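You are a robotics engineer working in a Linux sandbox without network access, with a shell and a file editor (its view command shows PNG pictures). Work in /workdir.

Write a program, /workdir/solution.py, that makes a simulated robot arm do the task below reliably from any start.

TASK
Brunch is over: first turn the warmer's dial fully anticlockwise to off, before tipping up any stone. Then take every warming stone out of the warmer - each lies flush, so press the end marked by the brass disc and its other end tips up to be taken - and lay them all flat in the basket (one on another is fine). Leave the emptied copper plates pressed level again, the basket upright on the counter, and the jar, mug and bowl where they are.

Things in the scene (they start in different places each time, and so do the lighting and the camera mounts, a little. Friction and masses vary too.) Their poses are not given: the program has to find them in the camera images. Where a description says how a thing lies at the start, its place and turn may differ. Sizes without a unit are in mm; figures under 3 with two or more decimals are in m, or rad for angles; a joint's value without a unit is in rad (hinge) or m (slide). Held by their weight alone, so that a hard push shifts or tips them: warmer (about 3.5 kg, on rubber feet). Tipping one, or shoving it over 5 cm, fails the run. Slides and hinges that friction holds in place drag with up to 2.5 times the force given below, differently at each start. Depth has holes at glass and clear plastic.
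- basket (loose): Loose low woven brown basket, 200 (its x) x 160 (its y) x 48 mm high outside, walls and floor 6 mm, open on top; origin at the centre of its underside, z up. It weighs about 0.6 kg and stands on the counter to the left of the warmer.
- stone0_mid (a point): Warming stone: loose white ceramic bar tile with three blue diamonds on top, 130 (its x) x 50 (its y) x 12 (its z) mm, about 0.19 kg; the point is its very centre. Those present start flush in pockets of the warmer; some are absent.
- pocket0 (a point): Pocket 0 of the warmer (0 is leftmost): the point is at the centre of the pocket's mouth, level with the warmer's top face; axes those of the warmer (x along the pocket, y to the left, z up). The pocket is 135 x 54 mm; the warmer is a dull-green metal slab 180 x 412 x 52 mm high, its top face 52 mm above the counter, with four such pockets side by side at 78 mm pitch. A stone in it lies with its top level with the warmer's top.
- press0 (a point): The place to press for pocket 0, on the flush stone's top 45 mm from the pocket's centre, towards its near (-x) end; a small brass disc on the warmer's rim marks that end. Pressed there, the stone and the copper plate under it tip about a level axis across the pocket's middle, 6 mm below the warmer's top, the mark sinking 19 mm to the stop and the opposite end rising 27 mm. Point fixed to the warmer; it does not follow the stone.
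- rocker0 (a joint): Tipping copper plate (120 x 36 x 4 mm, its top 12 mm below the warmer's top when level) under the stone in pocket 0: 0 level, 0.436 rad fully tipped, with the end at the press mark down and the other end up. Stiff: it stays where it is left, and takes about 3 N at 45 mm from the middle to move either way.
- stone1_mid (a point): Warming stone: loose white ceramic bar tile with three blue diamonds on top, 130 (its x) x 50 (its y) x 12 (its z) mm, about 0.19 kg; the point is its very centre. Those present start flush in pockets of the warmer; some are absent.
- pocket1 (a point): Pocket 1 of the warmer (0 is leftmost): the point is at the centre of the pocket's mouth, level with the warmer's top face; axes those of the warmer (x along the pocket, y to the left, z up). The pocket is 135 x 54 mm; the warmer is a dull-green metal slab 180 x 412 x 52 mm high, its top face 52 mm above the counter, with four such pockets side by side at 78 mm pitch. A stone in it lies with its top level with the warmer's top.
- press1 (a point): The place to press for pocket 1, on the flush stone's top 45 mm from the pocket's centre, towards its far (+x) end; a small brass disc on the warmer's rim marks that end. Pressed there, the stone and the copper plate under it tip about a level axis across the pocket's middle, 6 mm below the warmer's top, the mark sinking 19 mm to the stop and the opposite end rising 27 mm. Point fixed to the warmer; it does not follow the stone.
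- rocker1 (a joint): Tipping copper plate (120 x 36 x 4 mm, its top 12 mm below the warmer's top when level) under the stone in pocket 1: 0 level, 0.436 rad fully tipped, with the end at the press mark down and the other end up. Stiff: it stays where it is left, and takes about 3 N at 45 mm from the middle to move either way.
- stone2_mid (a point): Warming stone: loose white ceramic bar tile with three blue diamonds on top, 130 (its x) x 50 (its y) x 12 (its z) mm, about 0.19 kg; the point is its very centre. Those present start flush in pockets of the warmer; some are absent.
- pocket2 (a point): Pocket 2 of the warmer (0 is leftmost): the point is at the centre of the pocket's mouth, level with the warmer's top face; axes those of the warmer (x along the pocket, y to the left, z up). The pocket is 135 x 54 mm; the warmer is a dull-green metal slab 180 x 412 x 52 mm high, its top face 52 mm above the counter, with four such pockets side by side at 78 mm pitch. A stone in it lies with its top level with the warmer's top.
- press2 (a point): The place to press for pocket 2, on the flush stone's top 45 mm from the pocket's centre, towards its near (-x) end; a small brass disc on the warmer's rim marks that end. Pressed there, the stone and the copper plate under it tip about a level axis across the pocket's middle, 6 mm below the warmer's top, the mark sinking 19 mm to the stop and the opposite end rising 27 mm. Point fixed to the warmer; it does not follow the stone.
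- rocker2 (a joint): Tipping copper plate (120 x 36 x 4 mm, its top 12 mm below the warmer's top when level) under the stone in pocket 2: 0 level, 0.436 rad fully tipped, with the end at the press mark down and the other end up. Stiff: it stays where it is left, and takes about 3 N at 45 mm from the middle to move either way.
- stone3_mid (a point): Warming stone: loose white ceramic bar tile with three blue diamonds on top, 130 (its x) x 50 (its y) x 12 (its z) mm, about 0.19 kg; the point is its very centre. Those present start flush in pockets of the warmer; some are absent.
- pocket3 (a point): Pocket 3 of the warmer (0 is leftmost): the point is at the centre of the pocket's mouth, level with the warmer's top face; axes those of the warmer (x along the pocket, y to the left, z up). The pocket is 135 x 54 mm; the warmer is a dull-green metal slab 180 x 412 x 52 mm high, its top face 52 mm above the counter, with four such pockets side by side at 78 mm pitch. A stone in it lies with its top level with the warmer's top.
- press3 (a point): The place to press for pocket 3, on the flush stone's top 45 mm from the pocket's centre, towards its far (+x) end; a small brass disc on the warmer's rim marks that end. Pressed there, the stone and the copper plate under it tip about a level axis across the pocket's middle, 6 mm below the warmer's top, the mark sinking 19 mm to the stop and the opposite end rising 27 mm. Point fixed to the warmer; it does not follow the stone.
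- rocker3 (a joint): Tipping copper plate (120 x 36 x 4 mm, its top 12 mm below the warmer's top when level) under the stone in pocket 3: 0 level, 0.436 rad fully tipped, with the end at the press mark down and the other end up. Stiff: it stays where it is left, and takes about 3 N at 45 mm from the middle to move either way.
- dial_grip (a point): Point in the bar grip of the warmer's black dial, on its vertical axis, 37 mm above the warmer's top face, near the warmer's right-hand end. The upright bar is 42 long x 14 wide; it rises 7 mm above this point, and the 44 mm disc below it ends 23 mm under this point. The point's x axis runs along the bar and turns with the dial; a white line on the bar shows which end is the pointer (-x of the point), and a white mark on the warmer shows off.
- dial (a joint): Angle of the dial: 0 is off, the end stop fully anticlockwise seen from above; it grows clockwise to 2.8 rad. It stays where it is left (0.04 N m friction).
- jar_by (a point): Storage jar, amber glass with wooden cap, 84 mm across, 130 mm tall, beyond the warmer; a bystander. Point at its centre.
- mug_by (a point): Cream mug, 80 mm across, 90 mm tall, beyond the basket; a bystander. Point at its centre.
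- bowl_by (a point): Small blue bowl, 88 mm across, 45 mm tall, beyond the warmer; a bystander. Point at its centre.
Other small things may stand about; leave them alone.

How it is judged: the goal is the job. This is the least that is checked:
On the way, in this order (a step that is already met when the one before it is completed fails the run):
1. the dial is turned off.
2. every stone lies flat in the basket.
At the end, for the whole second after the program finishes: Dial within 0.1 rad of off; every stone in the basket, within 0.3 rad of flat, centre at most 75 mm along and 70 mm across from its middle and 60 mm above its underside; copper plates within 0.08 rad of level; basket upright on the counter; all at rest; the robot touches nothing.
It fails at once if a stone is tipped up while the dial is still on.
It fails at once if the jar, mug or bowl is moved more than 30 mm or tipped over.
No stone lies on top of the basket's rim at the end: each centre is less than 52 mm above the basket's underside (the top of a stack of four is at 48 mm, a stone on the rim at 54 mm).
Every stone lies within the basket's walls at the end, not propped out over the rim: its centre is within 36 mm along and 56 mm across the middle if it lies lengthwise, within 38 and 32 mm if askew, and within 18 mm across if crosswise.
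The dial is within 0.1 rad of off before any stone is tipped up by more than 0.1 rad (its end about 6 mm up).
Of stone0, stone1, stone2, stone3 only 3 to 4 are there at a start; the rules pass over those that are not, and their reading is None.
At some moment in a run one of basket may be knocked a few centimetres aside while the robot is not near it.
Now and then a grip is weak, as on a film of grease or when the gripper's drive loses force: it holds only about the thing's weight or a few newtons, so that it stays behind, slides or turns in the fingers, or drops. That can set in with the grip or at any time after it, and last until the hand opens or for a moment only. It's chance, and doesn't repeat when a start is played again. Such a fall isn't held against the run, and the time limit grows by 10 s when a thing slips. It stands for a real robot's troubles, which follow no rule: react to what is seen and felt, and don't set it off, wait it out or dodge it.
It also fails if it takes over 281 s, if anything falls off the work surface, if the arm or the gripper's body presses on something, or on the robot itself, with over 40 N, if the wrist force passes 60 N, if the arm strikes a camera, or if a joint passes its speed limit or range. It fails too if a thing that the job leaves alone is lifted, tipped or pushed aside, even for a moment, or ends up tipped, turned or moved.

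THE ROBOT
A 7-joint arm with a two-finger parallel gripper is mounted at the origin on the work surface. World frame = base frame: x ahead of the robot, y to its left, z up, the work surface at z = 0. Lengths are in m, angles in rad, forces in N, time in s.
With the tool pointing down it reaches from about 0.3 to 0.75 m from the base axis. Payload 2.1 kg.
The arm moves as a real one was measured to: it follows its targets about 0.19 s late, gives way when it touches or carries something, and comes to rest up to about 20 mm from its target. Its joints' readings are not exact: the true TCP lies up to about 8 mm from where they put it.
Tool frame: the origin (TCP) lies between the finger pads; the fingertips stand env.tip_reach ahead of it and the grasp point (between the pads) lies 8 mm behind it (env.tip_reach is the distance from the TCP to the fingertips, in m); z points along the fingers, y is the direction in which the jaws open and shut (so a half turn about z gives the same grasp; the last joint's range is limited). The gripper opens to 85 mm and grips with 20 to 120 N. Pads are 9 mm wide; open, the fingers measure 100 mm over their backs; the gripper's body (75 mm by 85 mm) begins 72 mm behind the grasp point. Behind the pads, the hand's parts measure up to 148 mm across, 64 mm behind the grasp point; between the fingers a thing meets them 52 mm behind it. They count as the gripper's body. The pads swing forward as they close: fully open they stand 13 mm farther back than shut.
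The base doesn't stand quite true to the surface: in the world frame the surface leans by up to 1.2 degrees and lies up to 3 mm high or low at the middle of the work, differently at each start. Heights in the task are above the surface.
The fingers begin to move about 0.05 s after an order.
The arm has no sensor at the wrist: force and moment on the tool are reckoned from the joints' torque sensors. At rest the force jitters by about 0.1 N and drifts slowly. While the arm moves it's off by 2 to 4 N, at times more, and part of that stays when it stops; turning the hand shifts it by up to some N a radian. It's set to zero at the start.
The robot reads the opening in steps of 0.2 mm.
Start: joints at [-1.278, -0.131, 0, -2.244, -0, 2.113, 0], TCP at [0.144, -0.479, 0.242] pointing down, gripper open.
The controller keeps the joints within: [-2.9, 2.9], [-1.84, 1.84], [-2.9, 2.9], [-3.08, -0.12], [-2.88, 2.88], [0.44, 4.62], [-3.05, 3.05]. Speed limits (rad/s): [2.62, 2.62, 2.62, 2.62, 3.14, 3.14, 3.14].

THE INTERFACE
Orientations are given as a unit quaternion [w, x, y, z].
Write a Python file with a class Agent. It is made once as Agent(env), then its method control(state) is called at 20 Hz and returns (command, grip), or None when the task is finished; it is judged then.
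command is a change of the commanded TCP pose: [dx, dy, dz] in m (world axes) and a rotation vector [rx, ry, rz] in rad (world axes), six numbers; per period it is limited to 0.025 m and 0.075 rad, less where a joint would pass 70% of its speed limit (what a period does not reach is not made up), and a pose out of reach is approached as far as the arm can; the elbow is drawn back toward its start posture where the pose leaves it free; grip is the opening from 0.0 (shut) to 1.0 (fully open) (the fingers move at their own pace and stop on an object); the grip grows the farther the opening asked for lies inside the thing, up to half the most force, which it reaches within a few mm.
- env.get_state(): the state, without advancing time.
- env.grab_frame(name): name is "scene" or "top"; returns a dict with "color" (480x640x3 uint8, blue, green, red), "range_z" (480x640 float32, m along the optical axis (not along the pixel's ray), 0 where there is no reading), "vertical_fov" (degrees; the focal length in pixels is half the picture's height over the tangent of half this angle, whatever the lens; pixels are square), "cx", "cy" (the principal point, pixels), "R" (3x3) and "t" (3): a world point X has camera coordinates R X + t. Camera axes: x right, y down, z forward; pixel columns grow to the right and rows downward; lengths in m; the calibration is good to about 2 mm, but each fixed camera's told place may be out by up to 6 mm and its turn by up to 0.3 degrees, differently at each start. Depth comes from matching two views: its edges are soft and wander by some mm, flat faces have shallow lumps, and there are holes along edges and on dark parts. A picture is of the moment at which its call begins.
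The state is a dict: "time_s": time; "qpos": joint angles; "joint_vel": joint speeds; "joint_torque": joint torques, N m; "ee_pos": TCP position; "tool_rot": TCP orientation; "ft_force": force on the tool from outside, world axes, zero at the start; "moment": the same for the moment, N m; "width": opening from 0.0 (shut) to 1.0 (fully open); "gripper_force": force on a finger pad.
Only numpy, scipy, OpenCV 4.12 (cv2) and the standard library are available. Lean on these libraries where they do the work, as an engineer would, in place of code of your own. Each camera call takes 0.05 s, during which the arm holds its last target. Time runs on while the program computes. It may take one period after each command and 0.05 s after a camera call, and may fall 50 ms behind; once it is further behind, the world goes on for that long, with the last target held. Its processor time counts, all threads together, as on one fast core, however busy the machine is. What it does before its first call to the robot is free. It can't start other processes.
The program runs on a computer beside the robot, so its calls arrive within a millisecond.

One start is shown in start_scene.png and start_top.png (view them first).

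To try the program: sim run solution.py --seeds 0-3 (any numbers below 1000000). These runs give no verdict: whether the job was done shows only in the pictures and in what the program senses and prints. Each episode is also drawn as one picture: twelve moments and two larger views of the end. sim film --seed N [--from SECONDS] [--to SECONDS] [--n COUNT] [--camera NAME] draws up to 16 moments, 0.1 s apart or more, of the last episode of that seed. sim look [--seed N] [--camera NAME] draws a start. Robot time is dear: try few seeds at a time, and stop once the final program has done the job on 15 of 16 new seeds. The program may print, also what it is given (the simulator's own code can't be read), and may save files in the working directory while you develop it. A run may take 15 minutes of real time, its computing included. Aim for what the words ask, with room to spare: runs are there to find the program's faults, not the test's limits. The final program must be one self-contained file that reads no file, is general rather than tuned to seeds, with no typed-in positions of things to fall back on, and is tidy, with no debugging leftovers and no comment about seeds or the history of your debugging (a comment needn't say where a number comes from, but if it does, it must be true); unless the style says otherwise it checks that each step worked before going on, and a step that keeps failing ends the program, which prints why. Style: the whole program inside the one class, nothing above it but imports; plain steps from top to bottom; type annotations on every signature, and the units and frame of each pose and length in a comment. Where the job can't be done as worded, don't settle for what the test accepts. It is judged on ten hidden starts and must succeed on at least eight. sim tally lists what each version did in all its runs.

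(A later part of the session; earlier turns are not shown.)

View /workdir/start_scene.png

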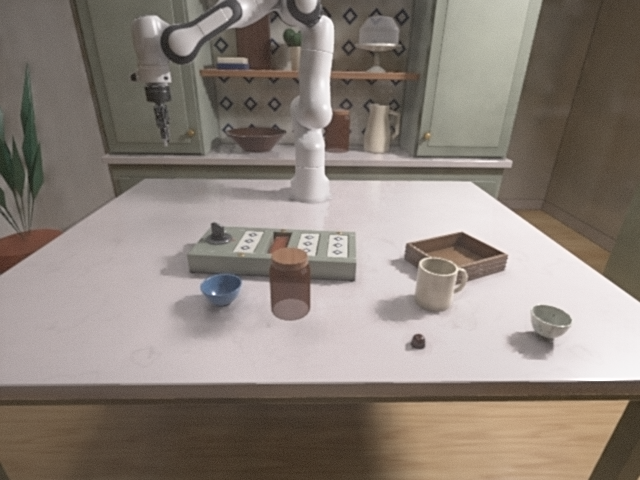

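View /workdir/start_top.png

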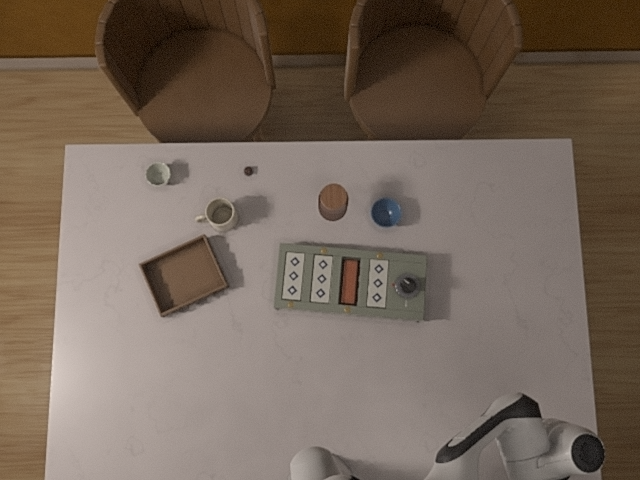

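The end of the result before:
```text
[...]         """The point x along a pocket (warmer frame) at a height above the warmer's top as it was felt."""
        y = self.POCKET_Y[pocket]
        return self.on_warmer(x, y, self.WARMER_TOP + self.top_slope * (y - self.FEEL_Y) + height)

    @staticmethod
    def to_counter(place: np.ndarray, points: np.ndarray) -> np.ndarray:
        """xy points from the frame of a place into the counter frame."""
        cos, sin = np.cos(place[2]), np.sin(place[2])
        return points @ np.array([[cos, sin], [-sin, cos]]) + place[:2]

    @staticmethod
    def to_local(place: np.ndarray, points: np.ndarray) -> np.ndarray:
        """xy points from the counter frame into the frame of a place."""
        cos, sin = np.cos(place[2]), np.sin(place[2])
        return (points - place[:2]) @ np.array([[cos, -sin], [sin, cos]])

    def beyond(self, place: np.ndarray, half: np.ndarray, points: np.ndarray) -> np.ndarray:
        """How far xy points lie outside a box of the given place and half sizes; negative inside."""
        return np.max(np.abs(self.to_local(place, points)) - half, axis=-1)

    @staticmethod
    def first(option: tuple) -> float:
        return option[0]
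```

```bash
cd /workdir; sed -n 274,696p solution.py
```

```text
        error = np.array([*self.basket_error, 0.0]) * max(nearness, 0.0)
        yaw = self.handy_yaw(stone.yaw, grip)
        yield from self.pick_up(grip - error, yaw, stone.pitch * np.cos(yaw - stone.yaw), stone.centre - error, opening)

    def drag(self, stone: Stone, direction: np.ndarray) -> Step:
        """Presses on a stone's middle and draws it about 30 mm in a level direction, the hand's thin side first."""
        self.opening = 0.0
        above = stone.centre + [0.0, 0.0, 0.035]
        yield from self.travel(self.pose(above, self.handy_yaw(np.arctan2(direction[1], direction[0]), above)))
        yield from self.settle(0.003)
        if (yield from self.feel(self.DOWN, 0.045, force=6.0)):
            yield from self.move(self.target + [*(0.036 * direction), 0.0, 0.0, 0.0], pace=0.08)
            yield from self.ease_off()

    def pick_up(self, grip: np.ndarray, yaw: float, pitch: float, centre: np.ndarray, opening: float) -> Step:
        """Closes the jaws with the fingertips at grip on a stone of that yaw, pitch and centre, and lifts it."""
        lean = float(np.clip(pitch / 2, -0.25, 0.25))  # rad; the rest of the pitch is taken out at the basket
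        ahead = self.rotation(self.pose(grip, yaw, lean)).apply([0.0, 0.0, 1.0])
        goal = grip + self.pad_retreat(self.STONE_WIDTH) * ahead
        swing = self.pad_retreat(opening) - self.pad_retreat(self.STONE_WIDTH)  # m the tips advance on closing
        self.opening = opening
        yield from self.travel(self.pose(goal + [0.0, 0.0, 0.028], yaw, lean), goal[2] + 0.035)
        yield from self.settle(0.0025)
        if (yield from self.feel(self.DOWN, self.tip()[2] - goal[2] + swing + 0.002, speed=0.03)):
            if self.tip()[2] + swing > goal[2] + 0.0075:
                raise self.Setback("a finger landed on the stone or on something beside it")
            yield from self.move(self.pose([*goal[:2], self.tip()[2] + swing + 0.003], yaw, lean))
        else:
            yield from self.move(self.pose(goal, yaw, lean))
            yield from self.settle(0.003, 0.002)
        yield from self.set_jaws(0.0)
        if not self.grips(self.STONE_WIDTH, 0.0025):
            raise self.Setback(f"the jaws did not close firmly on the stone, {self.jaw_gap() * 1000:.0f} mm apart")
        self.held_centre = self.hand_rotation().inv().apply(centre - self.tip()) * [1, 0, 1]  # m, hand frame
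        self.held_pitch = pitch - lean  # rad, against the hand's x axis
        yield from self.rise(self.TRAVEL_HEIGHT, pace=0.5)
        self.check_held()

    def lay_in_basket(self) -> Step:
        """Carries the held stone over and sets it down, if neither it nor the basket has shifted; returns the aim."""
        for _ in range(3):
            aim, yaw = self.choose_spot()
            goal = self.pose_to_lay(aim - [*self.basket_error, 0.0], yaw)
            yield from self.travel(self.pose([*goal[:2], self.TRAVEL_HEIGHT], goal[5], goal[4]))
            yield from self.hold(0.3)
            self.check_held()
            seen_pitch = self.see_held_pitch() - self.hand_pitch()  # rad, against the hand's x axis
            if abs(seen_pitch - self.held_pitch) > 0.28 or abs(self.held_pitch) > 0.35:
                yield from self.lay_on_counter(seen_pitch)
                raise self.Setback(f"the stone hung at {seen_pitch:.2f} rad in the fingers and was laid on the counter")
            if self.basket_has_moved():
                print(f"The basket has moved by {self.state['time_s']:.0f} s")
            else:
                yield from self.settle(0.005, 0.020)
                if not (yield from self.feel(self.DOWN, self.tip()[2] - goal[2] - 0.035, speed=0.07, force=9.0)):
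                    self.check_held()
                    yield from self.feel(self.DOWN, self.tip()[2] - goal[2] + 0.008, force=7.0)
                yield from self.ease_off()
                if self.tip()[2] < goal[2] + 0.016:
                    yield from self.set_jaws(self.RELEASE_OPENING)
                    return aim
                print(f"The stone met something too high up at {self.state['time_s']:.0f} s")
            yield from self.step_back_and_look()
        yield from self.lay_on_counter(self.held_pitch)
        raise self.Setback("there was no way down into the basket, so the stone was laid on the counter")

    def pose_to_lay(self, centre: np.ndarray, yaw: float) -> np.ndarray:
        """The pose that holds the stone level at that centre and yaw, whichever way round is handier."""
        poses = [self.pose(centre, yaw + turns * np.pi, -self.held_pitch) for turns in range(-3, 4)]
        for pose in poses:
            pose[:3] -= self.rotation(pose).apply(self.held_centre)
        return min(poses, key=self.effort)

    def lay_on_counter(self, held_pitch: float) -> Step:
        """Stands the low end of a stone that hangs in the fingers on free counter, and lays it over about that end."""
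        spot = self.free_spot()
        low_side = -np.copysign(1.0, held_pitch)  # sign of the hand's x at the stone's low end
        lean = float(np.clip(-held_pitch, -0.35, 0.35))
        yaw = min((self.pose(spot, yaw, lean) for yaw in np.arange(-4.0, 4.0, 0.2)), key=self.effort)[5]
        toward_low = low_side * np.array([np.cos(yaw), np.sin(yaw), 0.0])
        length = self.STONE_LENGTH / 2 + low_side * self.held_centre[0]  # m, from the pads to the low end
        start = spot + (self.STONE_LENGTH / 2 - length * np.cos(held_pitch + lean)) * toward_low
        yield from self.travel(self.pose([*start[:2], self.TRAVEL_HEIGHT], yaw, lean))
        yield from self.hold(0.3)
        self.check_held()
        slope = max(-low_side * self.see_held_pitch(), 0.0)
        rest_force = self.state["ft_force"]
        landed = yield from self.feel(self.DOWN, self.tip()[2] - length * np.sin(slope) - 0.030, speed=0.07, force=7.0)
        if not landed:
            yield from self.feel(self.DOWN, self.tip()[2] - length * np.sin(slope), force=5.0)
        foot = np.array([*start[:2], 0.0]) + length * np.cos(slope) * toward_low
        length = np.linalg.norm(self.tip() - foot) - 0.003
        for angle in np.arange(slope, 0.12, -0.025):
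            tip = foot - length * (np.cos(angle) * toward_low + np.sin(angle) * self.DOWN)
            yield from self.send(self.pose(tip, yaw, lean))
            if np.linalg.norm(self.state["ft_force"] - rest_force) > 20.0:
                break
        yield from self.hold(0.15)
        yield from self.ease_off()
        yield from self.set_jaws(self.PICK_OPENING)

    def check_held(self) -> None:
        if abs(self.jaw_gap() - self.STONE_WIDTH + 0.0025) > 0.004:
            raise self.Setback(f"the stone is not in the jaws, which are {self.jaw_gap() * 1000:.0f} mm apart")

    def grips(self, width: float, tolerance: float) -> bool:
        """Whether the jaws squeeze firmly on something of that width."""
        return abs(self.jaw_gap() + self.PAD_GIVE - width) < tolerance and self.state["gripper_force"] > 20.0

    def step_back_and_look(self) -> Step:
        """Swings the arm back to where it started, out of the cameras' way, and looks."""
        yield from self.rise(self.WARMER_TOP + 0.030)
        yaw = np.arctan2(self.park[1], self.park[0]) - np.clip(self.state["qpos"][6], -1.0, 0.5)
        yield from self.travel(self.pose(self.park, yaw))
        self.look()

    # ---------------------------------------------------------------- Deciding

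    def stones_to_move(self) -> list[Stone]:
        """The stones that do not yet lie well in the basket: strays from the top down, then pockets from the left."""
        order = []
        for stone in self.stones:
            if not self.lies_in_basket(stone) and (stone.whole or stone.centre[2] > 0.015):
                pocket = self.pocket_of(stone)
                order.append((-stone.centre[2] if pocket is None else 1.0 + pocket, stone))
        return [stone for _, stone in sorted(order, key=self.first)]

    def pocket_of(self, stone: Stone) -> int | None:
        x, y = self.to_local(self.warmer, stone.centre[:2])
        pocket = int(np.argmin(np.abs(np.array(self.POCKET_Y) - y)))
        seated = abs(stone.centre[2] - self.WARMER_TOP + self.STONE_THICK / 2) < 0.008
        lined_up = abs(y - self.POCKET_Y[pocket]) < 0.007 and abs(np.sin(stone.yaw - self.warmer[2])) < 0.1
        return pocket if seated and lined_up and abs(x) < 0.016 else None

    def lies_in_basket(self, stone: Stone) -> bool:
        if not stone.whole:
            within = np.all(np.abs(self.to_local(self.basket, stone.centre[:2])) < self.BASKET_HALF - 0.020)
            return bool(within) and abs(stone.pitch) < 0.35 and stone.centre[2] < 0.044
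        on_floor = stone.centre[2] < 0.0155  # too low to be tilted
        flat = on_floor or (abs(stone.pitch) < 0.2 and abs(stone.roll) < 0.26)
        return flat and stone.centre[2] < 0.056 and self.wall_room(stone.centre, stone.yaw, 0.0) > -0.006

    def stones_in_basket(self) -> float:
        """The volume of the pile, in stones."""
        pile = self.inside(self.basket, self.BASKET_HALF) & (self.stone_mask > 0)
        volume = np.sum(self.height[pile] - self.BASKET_WALL) * self.CELL ** 2
        return volume / (self.STONE_LENGTH * self.STONE_WIDTH * self.STONE_THICK)

    def bystander_room(self, grip: np.ndarray, yaw: float) -> float:
        """Least distance from the open hand, with its fingertips at grip, to the things that must be left alone."""
        place = np.array([*grip[:2], yaw])
        body = self.beyond(place, np.array([0.050, 0.078]), self.bystanders[:, :2])
        fingers = self.beyond(place, np.array([0.025, 0.066]), self.bystanders[:, :2])
        return float(np.min(np.where(self.bystanders[:, 2] > grip[2] + 0.040, body, fingers), initial=1.0))

    def obstacle(self, grip: np.ndarray, side: np.ndarray, opening: float) -> float:
        """How far above grip things stand where the finger on that side comes down and closes."""
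        finger = grip[:2] + np.outer(opening / 2 + np.array([0.003, 0.008]), side[:2])
        sweep = grip[:2] + np.outer(np.arange(0.015, opening / 2 + 0.013, 0.002), side[:2])
        top = self.sample(self.height, finger, grip[2]).max()
        if np.any(np.abs(self.beyond(self.basket, self.BASKET_HALF, sweep) + 0.003) < 0.006):
            top = max(top, self.BASKET_TOP)
        if np.any(self.beyond(self.warmer, self.WARMER_HALF, sweep) < 0.003):
            top = max(top, self.WARMER_TOP)
        return top - grip[2]

    def wall_room(self, centre: np.ndarray, yaw: float, finger_span: float) -> float:
        """Least distance to the basket's walls from a level stone and from fingers finger_span to each side."""
        corner = np.array([[self.STONE_LENGTH / 2, self.STONE_WIDTH / 2], [0.040, finger_span]])
        outline = np.concatenate([corner * sign for sign in ([1, 1], [1, -1], [-1, 1], [-1, -1])])
        points = self.to_local(self.basket, self.to_counter(np.array([*centre[:2], yaw]), outline))
        return float(np.min(self.BASKET_HALF - self.BASKET_WALL - np.abs(points)))

    def choose_spot(self) -> tuple[np.ndarray, float]:
        """Centre and yaw for the next stone: squarely on a topmost one, or on the floor if that leaves more room."""
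        pile = [stone for stone in self.stones if stone.whole and self.lies_in_basket(stone)]
        on_floor = self.BASKET_WALL + self.STONE_THICK / 2
        options = [] if pile else [(-1.0, np.array([*self.basket[:2], on_floor]), self.basket[2])]
        for stone in pile:
            if stone.centre[2] > max(other.centre[2] for other in pile) - 0.006:
                place = np.array([*stone.centre[:2], stone.yaw])
                inward = np.clip(self.to_local(place, self.basket[:2]), [-0.010, -0.005], [0.010, 0.005])
                centre = np.array([*self.to_counter(place, inward), stone.centre[2] + self.STONE_THICK])
                yaw = stone.yaw + np.clip(np.sin(2 * (self.basket[2] - stone.yaw)) / 2, -0.08, 0.08)
                options.append((-self.wall_room(centre, yaw, 0.043), centre, yaw))
        if min(options, key=self.first)[0] > -0.008:
            stone_room = cv2.distanceTransform(1 - self.stone_mask, cv2.DIST_L2, 3) * self.CELL
            footprint = np.mgrid[-0.065:0.066:0.013, -0.035:0.036:0.014].reshape(2, -1).T  # m, with the fingers
            for x, y in np.mgrid[-0.048:0.049:0.006, -0.030:0.031:0.006].reshape(2, -1).T:  # m, basket frame
                centre = np.array([*self.to_counter(self.basket, np.array([x, y])), on_floor])
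                for yaw in (self.basket[2], self.basket[2] + np.pi / 2):
                    points = self.to_counter(np.array([*centre[:2], yaw]), footprint)
                    room = self.sample(stone_room, points, on_floor).min()
                    if room > 0.002:
                        options.append((-min(room, self.wall_room(centre, yaw, 0.043)), centre, yaw))
        return min(options, key=self.first)[1:]

    def free_spot(self) -> np.ndarray:
        """A point of bare counter in easy reach with room all round it, near the hand."""
        taken = cv2.morphologyEx((self.height > 0.009).astype(np.uint8), cv2.MORPH_OPEN, np.ones((3, 3)))
        room = cv2.distanceTransform(1 - taken, cv2.DIST_L2, 3) * self.CELL
        reach = np.linalg.norm(self.grid, axis=2)
        merit = np.minimum(room, 0.130) - 0.05 * np.linalg.norm(self.grid - self.target[:2], axis=2)
        merit[(reach < 0.36) | (reach > 0.64) | (self.grid[..., 0] < 0.20) | (self.grid[..., 1] < -0.25)] = -1.0
        return np.array([*self.grid.reshape(-1, 2)[np.argmax(merit)], 0.0])

    # ---------------------------------------------------------------- Seeing

    def survey(self) -> None:
        """Finds the counter's plane, then everything on it."""
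        _, points, _ = self.photograph("top", 2)
        points = points[::4, ::4].reshape(-1, 3)
        points = points[(np.abs(points[:, 0] - 0.55) < 0.35) & (np.abs(points[:, 1]) < 0.55)]
        terms = np.column_stack([points[:, :2], np.ones(len(points))])
        plane = np.zeros(3)
        for band in (0.030, 0.015, 0.010):
            near = np.abs(points[:, 2] - terms @ plane) < band
            plane = np.linalg.lstsq(terms[near], points[near, 2], rcond=None)[0]
        self.level = Rotation.from_rotvec([plane[1], -plane[0], 0.0])
        self.counter_origin = np.array([0.0, 0.0, plane[2]])
        self.park = self.tip()
        self.target = self.pose(self.park, self.hand_rotation().as_euler("xyz")[2])
        self.clutter = self.brown_clutter = np.zeros(self.grid.shape[:2], bool)
        self.lumps = np.zeros(self.grid.shape[:2], np.float32)
        self.look(12)
        known = self.inside(self.warmer, self.WARMER_HALF + 0.015) | self.inside(self.basket, self.BASKET_HALF + 0.02)
        standing = ((self.height > 0.012) | (np.abs(self.redness) > 0.28)) & ~known
        standing = cv2.morphologyEx(standing.astype(np.uint8), cv2.MORPH_OPEN, np.ones((3, 3)))
        self.clutter = (cv2.dilate(standing, np.ones((7, 7))) > 0) & ~known
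        self.brown_clutter = (cv2.dilate(self.redness, np.ones((3, 3))) > 0.28) & ~known
        solid = self.clutter & (self.height > 0.018) & (self.height < 0.200) & (self.grid[..., 0] > 0.30)
        self.bystanders = self.lift(self.grid[solid], self.height[solid])  # m, points on their tops
        self.lumps = self.find_lumps()
        self.look()
        self.stone_count = sum(self.pocket_of(stone) is not None for stone in self.stones)
        if self.stone_count < 3:
            raise RuntimeError(f"only {self.stone_count} stones were found in the warmer")

    def find_lumps(self) -> np.ndarray:
        """The top camera's lasting height errors, read off the faces whose height is known."""
        error = self.height.copy()
        error[self.inside(self.warmer, self.WARMER_HALF)] -= self.WARMER_TOP
        error[self.inside(self.basket, self.BASKET_HALF)] -= self.BASKET_WALL
        flat = cv2.erode((np.abs(error) < 0.010).astype(np.float32), np.ones((7, 7)))
        return cv2.GaussianBlur(error * flat, (0, 0), 2.5) / np.maximum(cv2.GaussianBlur(flat, (0, 0), 2.5), 0.3)

    def photograph(self, camera: str, count: int) -> tuple[np.ndarray, np.ndarray, dict[str, Any]]:
        """Averages some frames. Returns colour, each pixel's point (counter frame, NaN in holes) and the last frame."""
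        frames = [self.env.grab_frame(camera) for _ in range(count)]
        frame = frames[-1]
        colour = sum(f["color"].astype(np.float32) for f in frames) / count
        readings = sum((f["range_z"] > 0).astype(np.float32) for f in frames)
        depth = sum(f["range_z"] for f in frames) / np.where(readings > 0, readings, np.nan)
        focal = 240 / np.tan(np.radians(frame["vertical_fov"]) / 2)
        rotation = frame["R"] @ self.level.as_matrix()  # counter axes to camera axes
        shift = frame["R"] @ self.counter_origin + frame["t"]
        columns, rows = np.meshgrid((np.arange(640) - frame["cx"]) / focal, (np.arange(480) - frame["cy"]) / focal)
        points = (np.dstack([columns * depth, rows * depth, depth]) - shift) @ rotation
        lens = np.array([[focal, 0.0, frame["cx"]], [0.0, focal, frame["cy"]], [0.0, 0.0, 1.0]])
        return colour, points, {"projection": lens @ np.column_stack([rotation, shift]), "eye": -rotation.T @ shift}

    def look(self, frames: int = 6) -> None:
        """Renews the plan view and finds the warmer, basket and stones in it."""
        self.last_redness = {camera: self.glance(camera)[1] for camera in ("top", "scene")}
        colour, points, camera = self.photograph("top", frames)
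        self.eye = camera["eye"]
        plan_to_counter = np.array([[self.CELL, 0, self.PLAN_CORNER[0]], [0, self.CELL, self.PLAN_CORNER[1]],
                                    [0, 0, self.PLAN_HEIGHT], [0, 0, 1]])
        warp = (camera["projection"] @ plan_to_counter, self.PLAN_SIZE, None, cv2.INTER_LINEAR | cv2.WARP_INVERSE_MAP)
        valid = np.isfinite(points[..., 2]).astype(np.float32)
        height = cv2.GaussianBlur(np.nan_to_num(points[..., 2]).astype(np.float32), (0, 0), 0.9)
        height /= np.maximum(cv2.GaussianBlur(valid, (0, 0), 0.9), 1e-3)
        self.height = cv2.warpPerspective(height, *warp) - self.lumps  # m above the counter
        colour = cv2.warpPerspective(colour, *warp)
        colour /= np.median(colour[::4, ::4][np.abs(self.height[::4, ::4]) < 0.005], axis=0)
        self.brightness = colour.mean(axis=2)  # the counter's is 1
        self.redness, self.greenness = self.tints(colour)
        self.warmer = self.find_warmer()
        self.basket = self.find_basket()
        self.stones = self.find_stones()

    @staticmethod
    def tints(colour: np.ndarray) -> tuple[np.ndarray, np.ndarray]:
        """Redness and greenness of a picture whose counter is (1, 1, 1); shadows hardly change them."""
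        blue, green, red = cv2.split(np.log(cv2.GaussianBlur(colour, (0, 0), 0.7) + 0.03))
        return red - blue, green - (red + blue) / 2

    def find_warmer(self) -> np.ndarray:
        """The warmer's place: roughly from its green outline, then exactly from the four brass discs."""
        if not hasattr(self, "warmer"):
            slab = ((self.height > 0.034) & (self.height < 0.110) & (np.abs(self.redness) < 0.25)).astype(np.uint8)
            slab = cv2.morphologyEx(slab, cv2.MORPH_OPEN, np.ones((5, 5)))
            outlines = cv2.findContours(slab, cv2.RETR_EXTERNAL, cv2.CHAIN_APPROX_SIMPLE)[0]
            place, size = self.fit_box(max(outlines, key=cv2.contourArea)) if outlines else (None, np.zeros(2))
            if np.any(np.abs(size[::-1] - 2 * self.WARMER_HALF) > 0.035):
                raise RuntimeError("the warmer was not found")
            place[2] = place[2] % np.pi - np.pi / 2
        else:
            place = self.warmer
        discs = np.column_stack([np.array(self.MARKED_END) * self.DISC_X, self.POCKET_Y])  # m, warmer frame
        brass = np.clip(self.redness - 0.15, 0.0, None) * (self.greenness > 0.0)
        cells, weights = self.grid[brass > 0], brass[brass > 0]
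        for radius in (0.016, 0.010, 0.008, 0.008):
            local = self.to_local(place, cells)
            local[np.abs(local[:, 0]) < 0.067] = np.inf  # copper, not brass
            near = [weights * (np.linalg.norm(local - disc, axis=1) < radius) for disc in discs]
            seen = [i for i in range(4) if near[i].sum() > 1.5]
            if len(seen) < 3:
                break
            found = np.array([np.average(cells, axis=0, weights=near[i]) for i in seen])
            model = discs[seen] - discs[seen].mean(axis=0)
            yaw = np.angle(np.vdot(model @ [1, 1j], found @ [1, 1j]))
            place = np.array([*self.to_counter(np.array([*found.mean(axis=0), yaw]), -discs[seen].mean(axis=0)), yaw])
        return place

    def find_basket(self) -> np.ndarray:
        """The basket's place, from its brown outline less the outer walls that the camera sees at a slant."""
        brown = (self.redness > 0.28) & (np.abs(self.height - 0.025) < 0.045)
        brown &= ~self.brown_clutter & ~self.inside(self.warmer, self.WARMER_HALF)
        brown = cv2.morphologyEx(brown.astype(np.uint8), cv2.MORPH_OPEN, np.ones((3, 3)))
        pieces = cv2.findContours(brown, cv2.RETR_EXTERNAL, cv2.CHAIN_APPROX_SIMPLE)[0]
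        # A fallen stone may cut the brown in two, so failing one piece of the right size, all are taken together.
        for outline in (*pieces, np.concatenate(pieces)) if pieces else ():
            place, size = self.fit_box(outline)
            if np.all(np.abs(size - 2 * self.BASKET_HALF) < 0.020):
                shrink = self.PLAN_HEIGHT / self.eye[2]  # of the underside in the plan, toward the camera
                slant = self.to_local(place, self.eye[:2]) * shrink
                wall_seen = np.sign(slant) * np.maximum(np.abs(slant) - shrink * self.BASKET_HALF, 0.0)
                return np.array([*self.to_counter(place, -wall_seen / 2), place[2]])
        raise RuntimeError("the basket was not found")

    def fit_box(self, outline: np.ndarray) -> tuple[np.ndarray, np.ndarray]:
        """Place (yaw along the long side) and [length, width] of the box round an outline in the plan."""
        middle, size, degrees = cv2.minAreaRect(outline)
        yaw = np.radians(degrees) + (np.pi / 2 if size[0] < size[1] else 0.0)
        return np.array([*(np.array(middle) * self.CELL + self.PLAN_CORNER), yaw]), np.sort(size)[::-1] * self.CELL

    def read_dial(self) -> float:
        """The dial's angle from off, clockwise: the direction in which a bright line runs along the bar's top."""
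        angles = np.arange(-0.4, 3.1, 0.02)
        ray = np.stack(np.meshgrid(np.arange(0.007, 0.0181, 0.001), [-0.0045, 0.0, 0.0045]), axis=2)  # m, on the bar
        centre = self.to_counter(self.warmer, self.DIAL_XY)
        ridges = []
        for angle in angles:
            points = self.to_counter(np.array([*centre, self.warmer[2] + np.pi - angle]), ray.reshape(-1, 2))
            right, line, left = self.sample(self.brightness, points, self.DIAL_TOP).reshape(3, -1)
            ridges.append(np.mean(line - np.maximum(left, right)))
        return float(angles[np.argmax(ridges)])

    def make_stone_templates(self) -> tuple[list[tuple[float, float]], np.ndarray]:
        """(yaw, length in the plan) of each look a stone may have, and weights for its outline and its diamonds."""
        offsets = np.arange(-self.PATCH, self.PATCH + 1) * self.CELL
        cells = np.dstack(np.meshgrid(offsets, offsets)).reshape(-1, 2)
        shapes, templates = [], []
        for length in (0.130, 0.120, 0.108, 0.090, 0.070):
            scale = length / self.STONE_LENGTH
            for yaw in np.radians(np.arange(0, 180, 2)):
                along, across = np.abs(self.to_local(np.array([0.0, 0.0, yaw]), cells)).T
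                outside = np.maximum(along - length / 2, across - self.STONE_WIDTH / 2)  # m beyond the outline
                outline = -outside * np.exp(-(outside / 0.005) ** 2)
                inner, outer = np.maximum(outline, 0.0), np.maximum(-outline, 0.0)
                outline = (inner / inner.sum() - outer / outer.sum()) * scale ** 0.5
                size = np.minimum(along / scale, np.abs(along / scale - self.DIAMOND_PITCH)) + across
                diamonds, face = np.exp(-((size - 0.010) / 0.003) ** 2), 1.0 * (outside < -0.003)
                shapes.append((yaw, length))
                templates.append(np.concatenate([outline, face / face.sum() - diamonds / diamonds.sum()]))
        return shapes, np.round(templates, 7).astype(np.float32)

    def find_stones(self) -> list[Stone]:
        """Matches the templates to everything pale and raised, the best match first."""
        ribs = np.array([[x, y - 0.039] for x in (-0.05, 0.0, 0.05) for y in self.POCKET_Y[:3]])  # m, warmer frame
        ribs = self.to_counter(self.warmer, ribs)
        paint_green = np.percentile(self.sample(self.greenness, ribs, self.WARMER_TOP), 70)
        paint_bright = np.percentile(self.sample(self.brightness, ribs, self.WARMER_TOP), 50)
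        paint = (self.greenness > paint_green - 0.020) & (self.brightness < 1.25 * paint_bright)
        paint = cv2.morphologyEx(paint.astype(np.uint8), cv2.MORPH_OPEN, np.ones((3, 3))) > 0
        pale = (self.redness < 0.2) & ~(paint & self.inside(self.warmer, self.WARMER_HALF + 0.025))
        dial = np.linalg.norm(self.grid - self.to_counter(self.warmer, self.DIAL_XY), axis=2) < 0.040
        mask = pale & (self.height > 0.006) & (self.height < 0.140) & ~self.clutter & ~(dial & (self.brightness < 0.7))
        mask &= np.linalg.norm(self.grid, axis=2) > 0.22
        disc = cv2.getStructuringElement(cv2.MORPH_ELLIPSE, (9, 9))
        self.stone_mask = cv2.morphologyEx(mask.astype(np.uint8), cv2.MORPH_OPEN, disc)
        relief = self.stone_mask + np.clip(self.height, 0.0, 0.140) / 0.050
        shade = self.brightness / np.maximum(cv2.dilate(self.brightness, disc), 0.1)
        layers = np.pad(np.array([relief, 2 * shade], np.float32), ((0, 0), *[(self.PATCH, self.PATCH)] * 2), "edge")
        rows, columns = np.nonzero(cv2.erode(self.stone_mask, cv2.getStructuringElement(cv2.MORPH_ELLIPSE, (13, 13))))
        windows = np.lib.stride_tricks.sliding_window_view(layers, (2 * self.PATCH + 1,) * 2, axis=(1, 2))
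        scores = np.moveaxis(windows, 0, 2)[rows, columns].reshape(len(rows), self.templates.shape[1]) @ self.templates.T
        best, middles = scores.max(axis=1), self.grid[rows, columns]
        stones, claimed = [], np.zeros(mask.shape, bool)
        while len(best) and best.max() > 0.4:
            index = int(np.argmax(best))
            yaw, length = self.shapes[int(np.argmax(scores[index]))]
            place, half = np.array([*middles[index], yaw]), np.array([length, self.STONE_WIDTH]) / 2
            face = self.inside(place, half - 0.008)
            if (self.stone_mask[face] > 0).mean() > 0.8 and claimed[face].mean() < 0.1:
                stones.append(self.measure_stone(place, length, face))
                claimed |= self.inside(place, half)
                best[claimed[rows, columns]] = 0.0
            best[np.linalg.norm(middles - middles[index], axis=1) < 0.008] = 0.0
        return stones

    def measure_stone(self, place: np.ndarray, length: float, face: np.ndarray) -> Stone:
        """A stone's pose from its place and length in the plan and the heights on its face."""
        cells, heights = self.grid[face], self.height[face]
        from_wall = np.abs(self.beyond(self.basket, self.BASKET_HALF, cells) + self.BASKET_WALL / 2)
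        weights = np.where(from_wall < 0.018, 0.1, 1.0)  # the basket's walls blur into the heights beside them
        terms = np.column_stack([self.to_local(place, cells), np.ones(len(cells))])
        rise, side_rise, top = np.linalg.lstsq(terms * weights[:, None], heights * weights, rcond=None)[0]
        along = np.array([-length / 2, length / 2])
        ends = self.lift(self.to_counter(place, np.outer(along, [1.0, 0.0])), top + rise * along)
        axis = ends[1] - ends[0]
        yaw, pitch = np.arctan2(axis[1], axis[0]), np.arctan2(axis[2], np.hypot(*axis[:2]))
        centre = np.mean(ends, axis=0) + self.rotation(self.pose(axis, yaw, pitch)).apply([0, 0, self.STONE_THICK / 2])
        return self.Stone(centre, yaw, pitch, np.arctan(side_rise), np.linalg.norm(axis) > 0.112)

    def glance(self, camera: str) -> tuple[np.ndarray, np.ndarray, np.ndarray]:
        """Brightness, redness and point (counter frame) of each pixel of a camera's own picture."""
        colour, points, _ = self.photograph(camera, 2)
        counter = np.all(np.abs(points - [0.50, 0.0, 0.0]) < [0.40, 0.65, 0.020], axis=2)
        points[..., 2] -= np.median(points[counter][:, 2])
        colour /= np.median(colour[counter], axis=0)
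        return colour.mean(axis=2), self.tints(colour)[0], points
```

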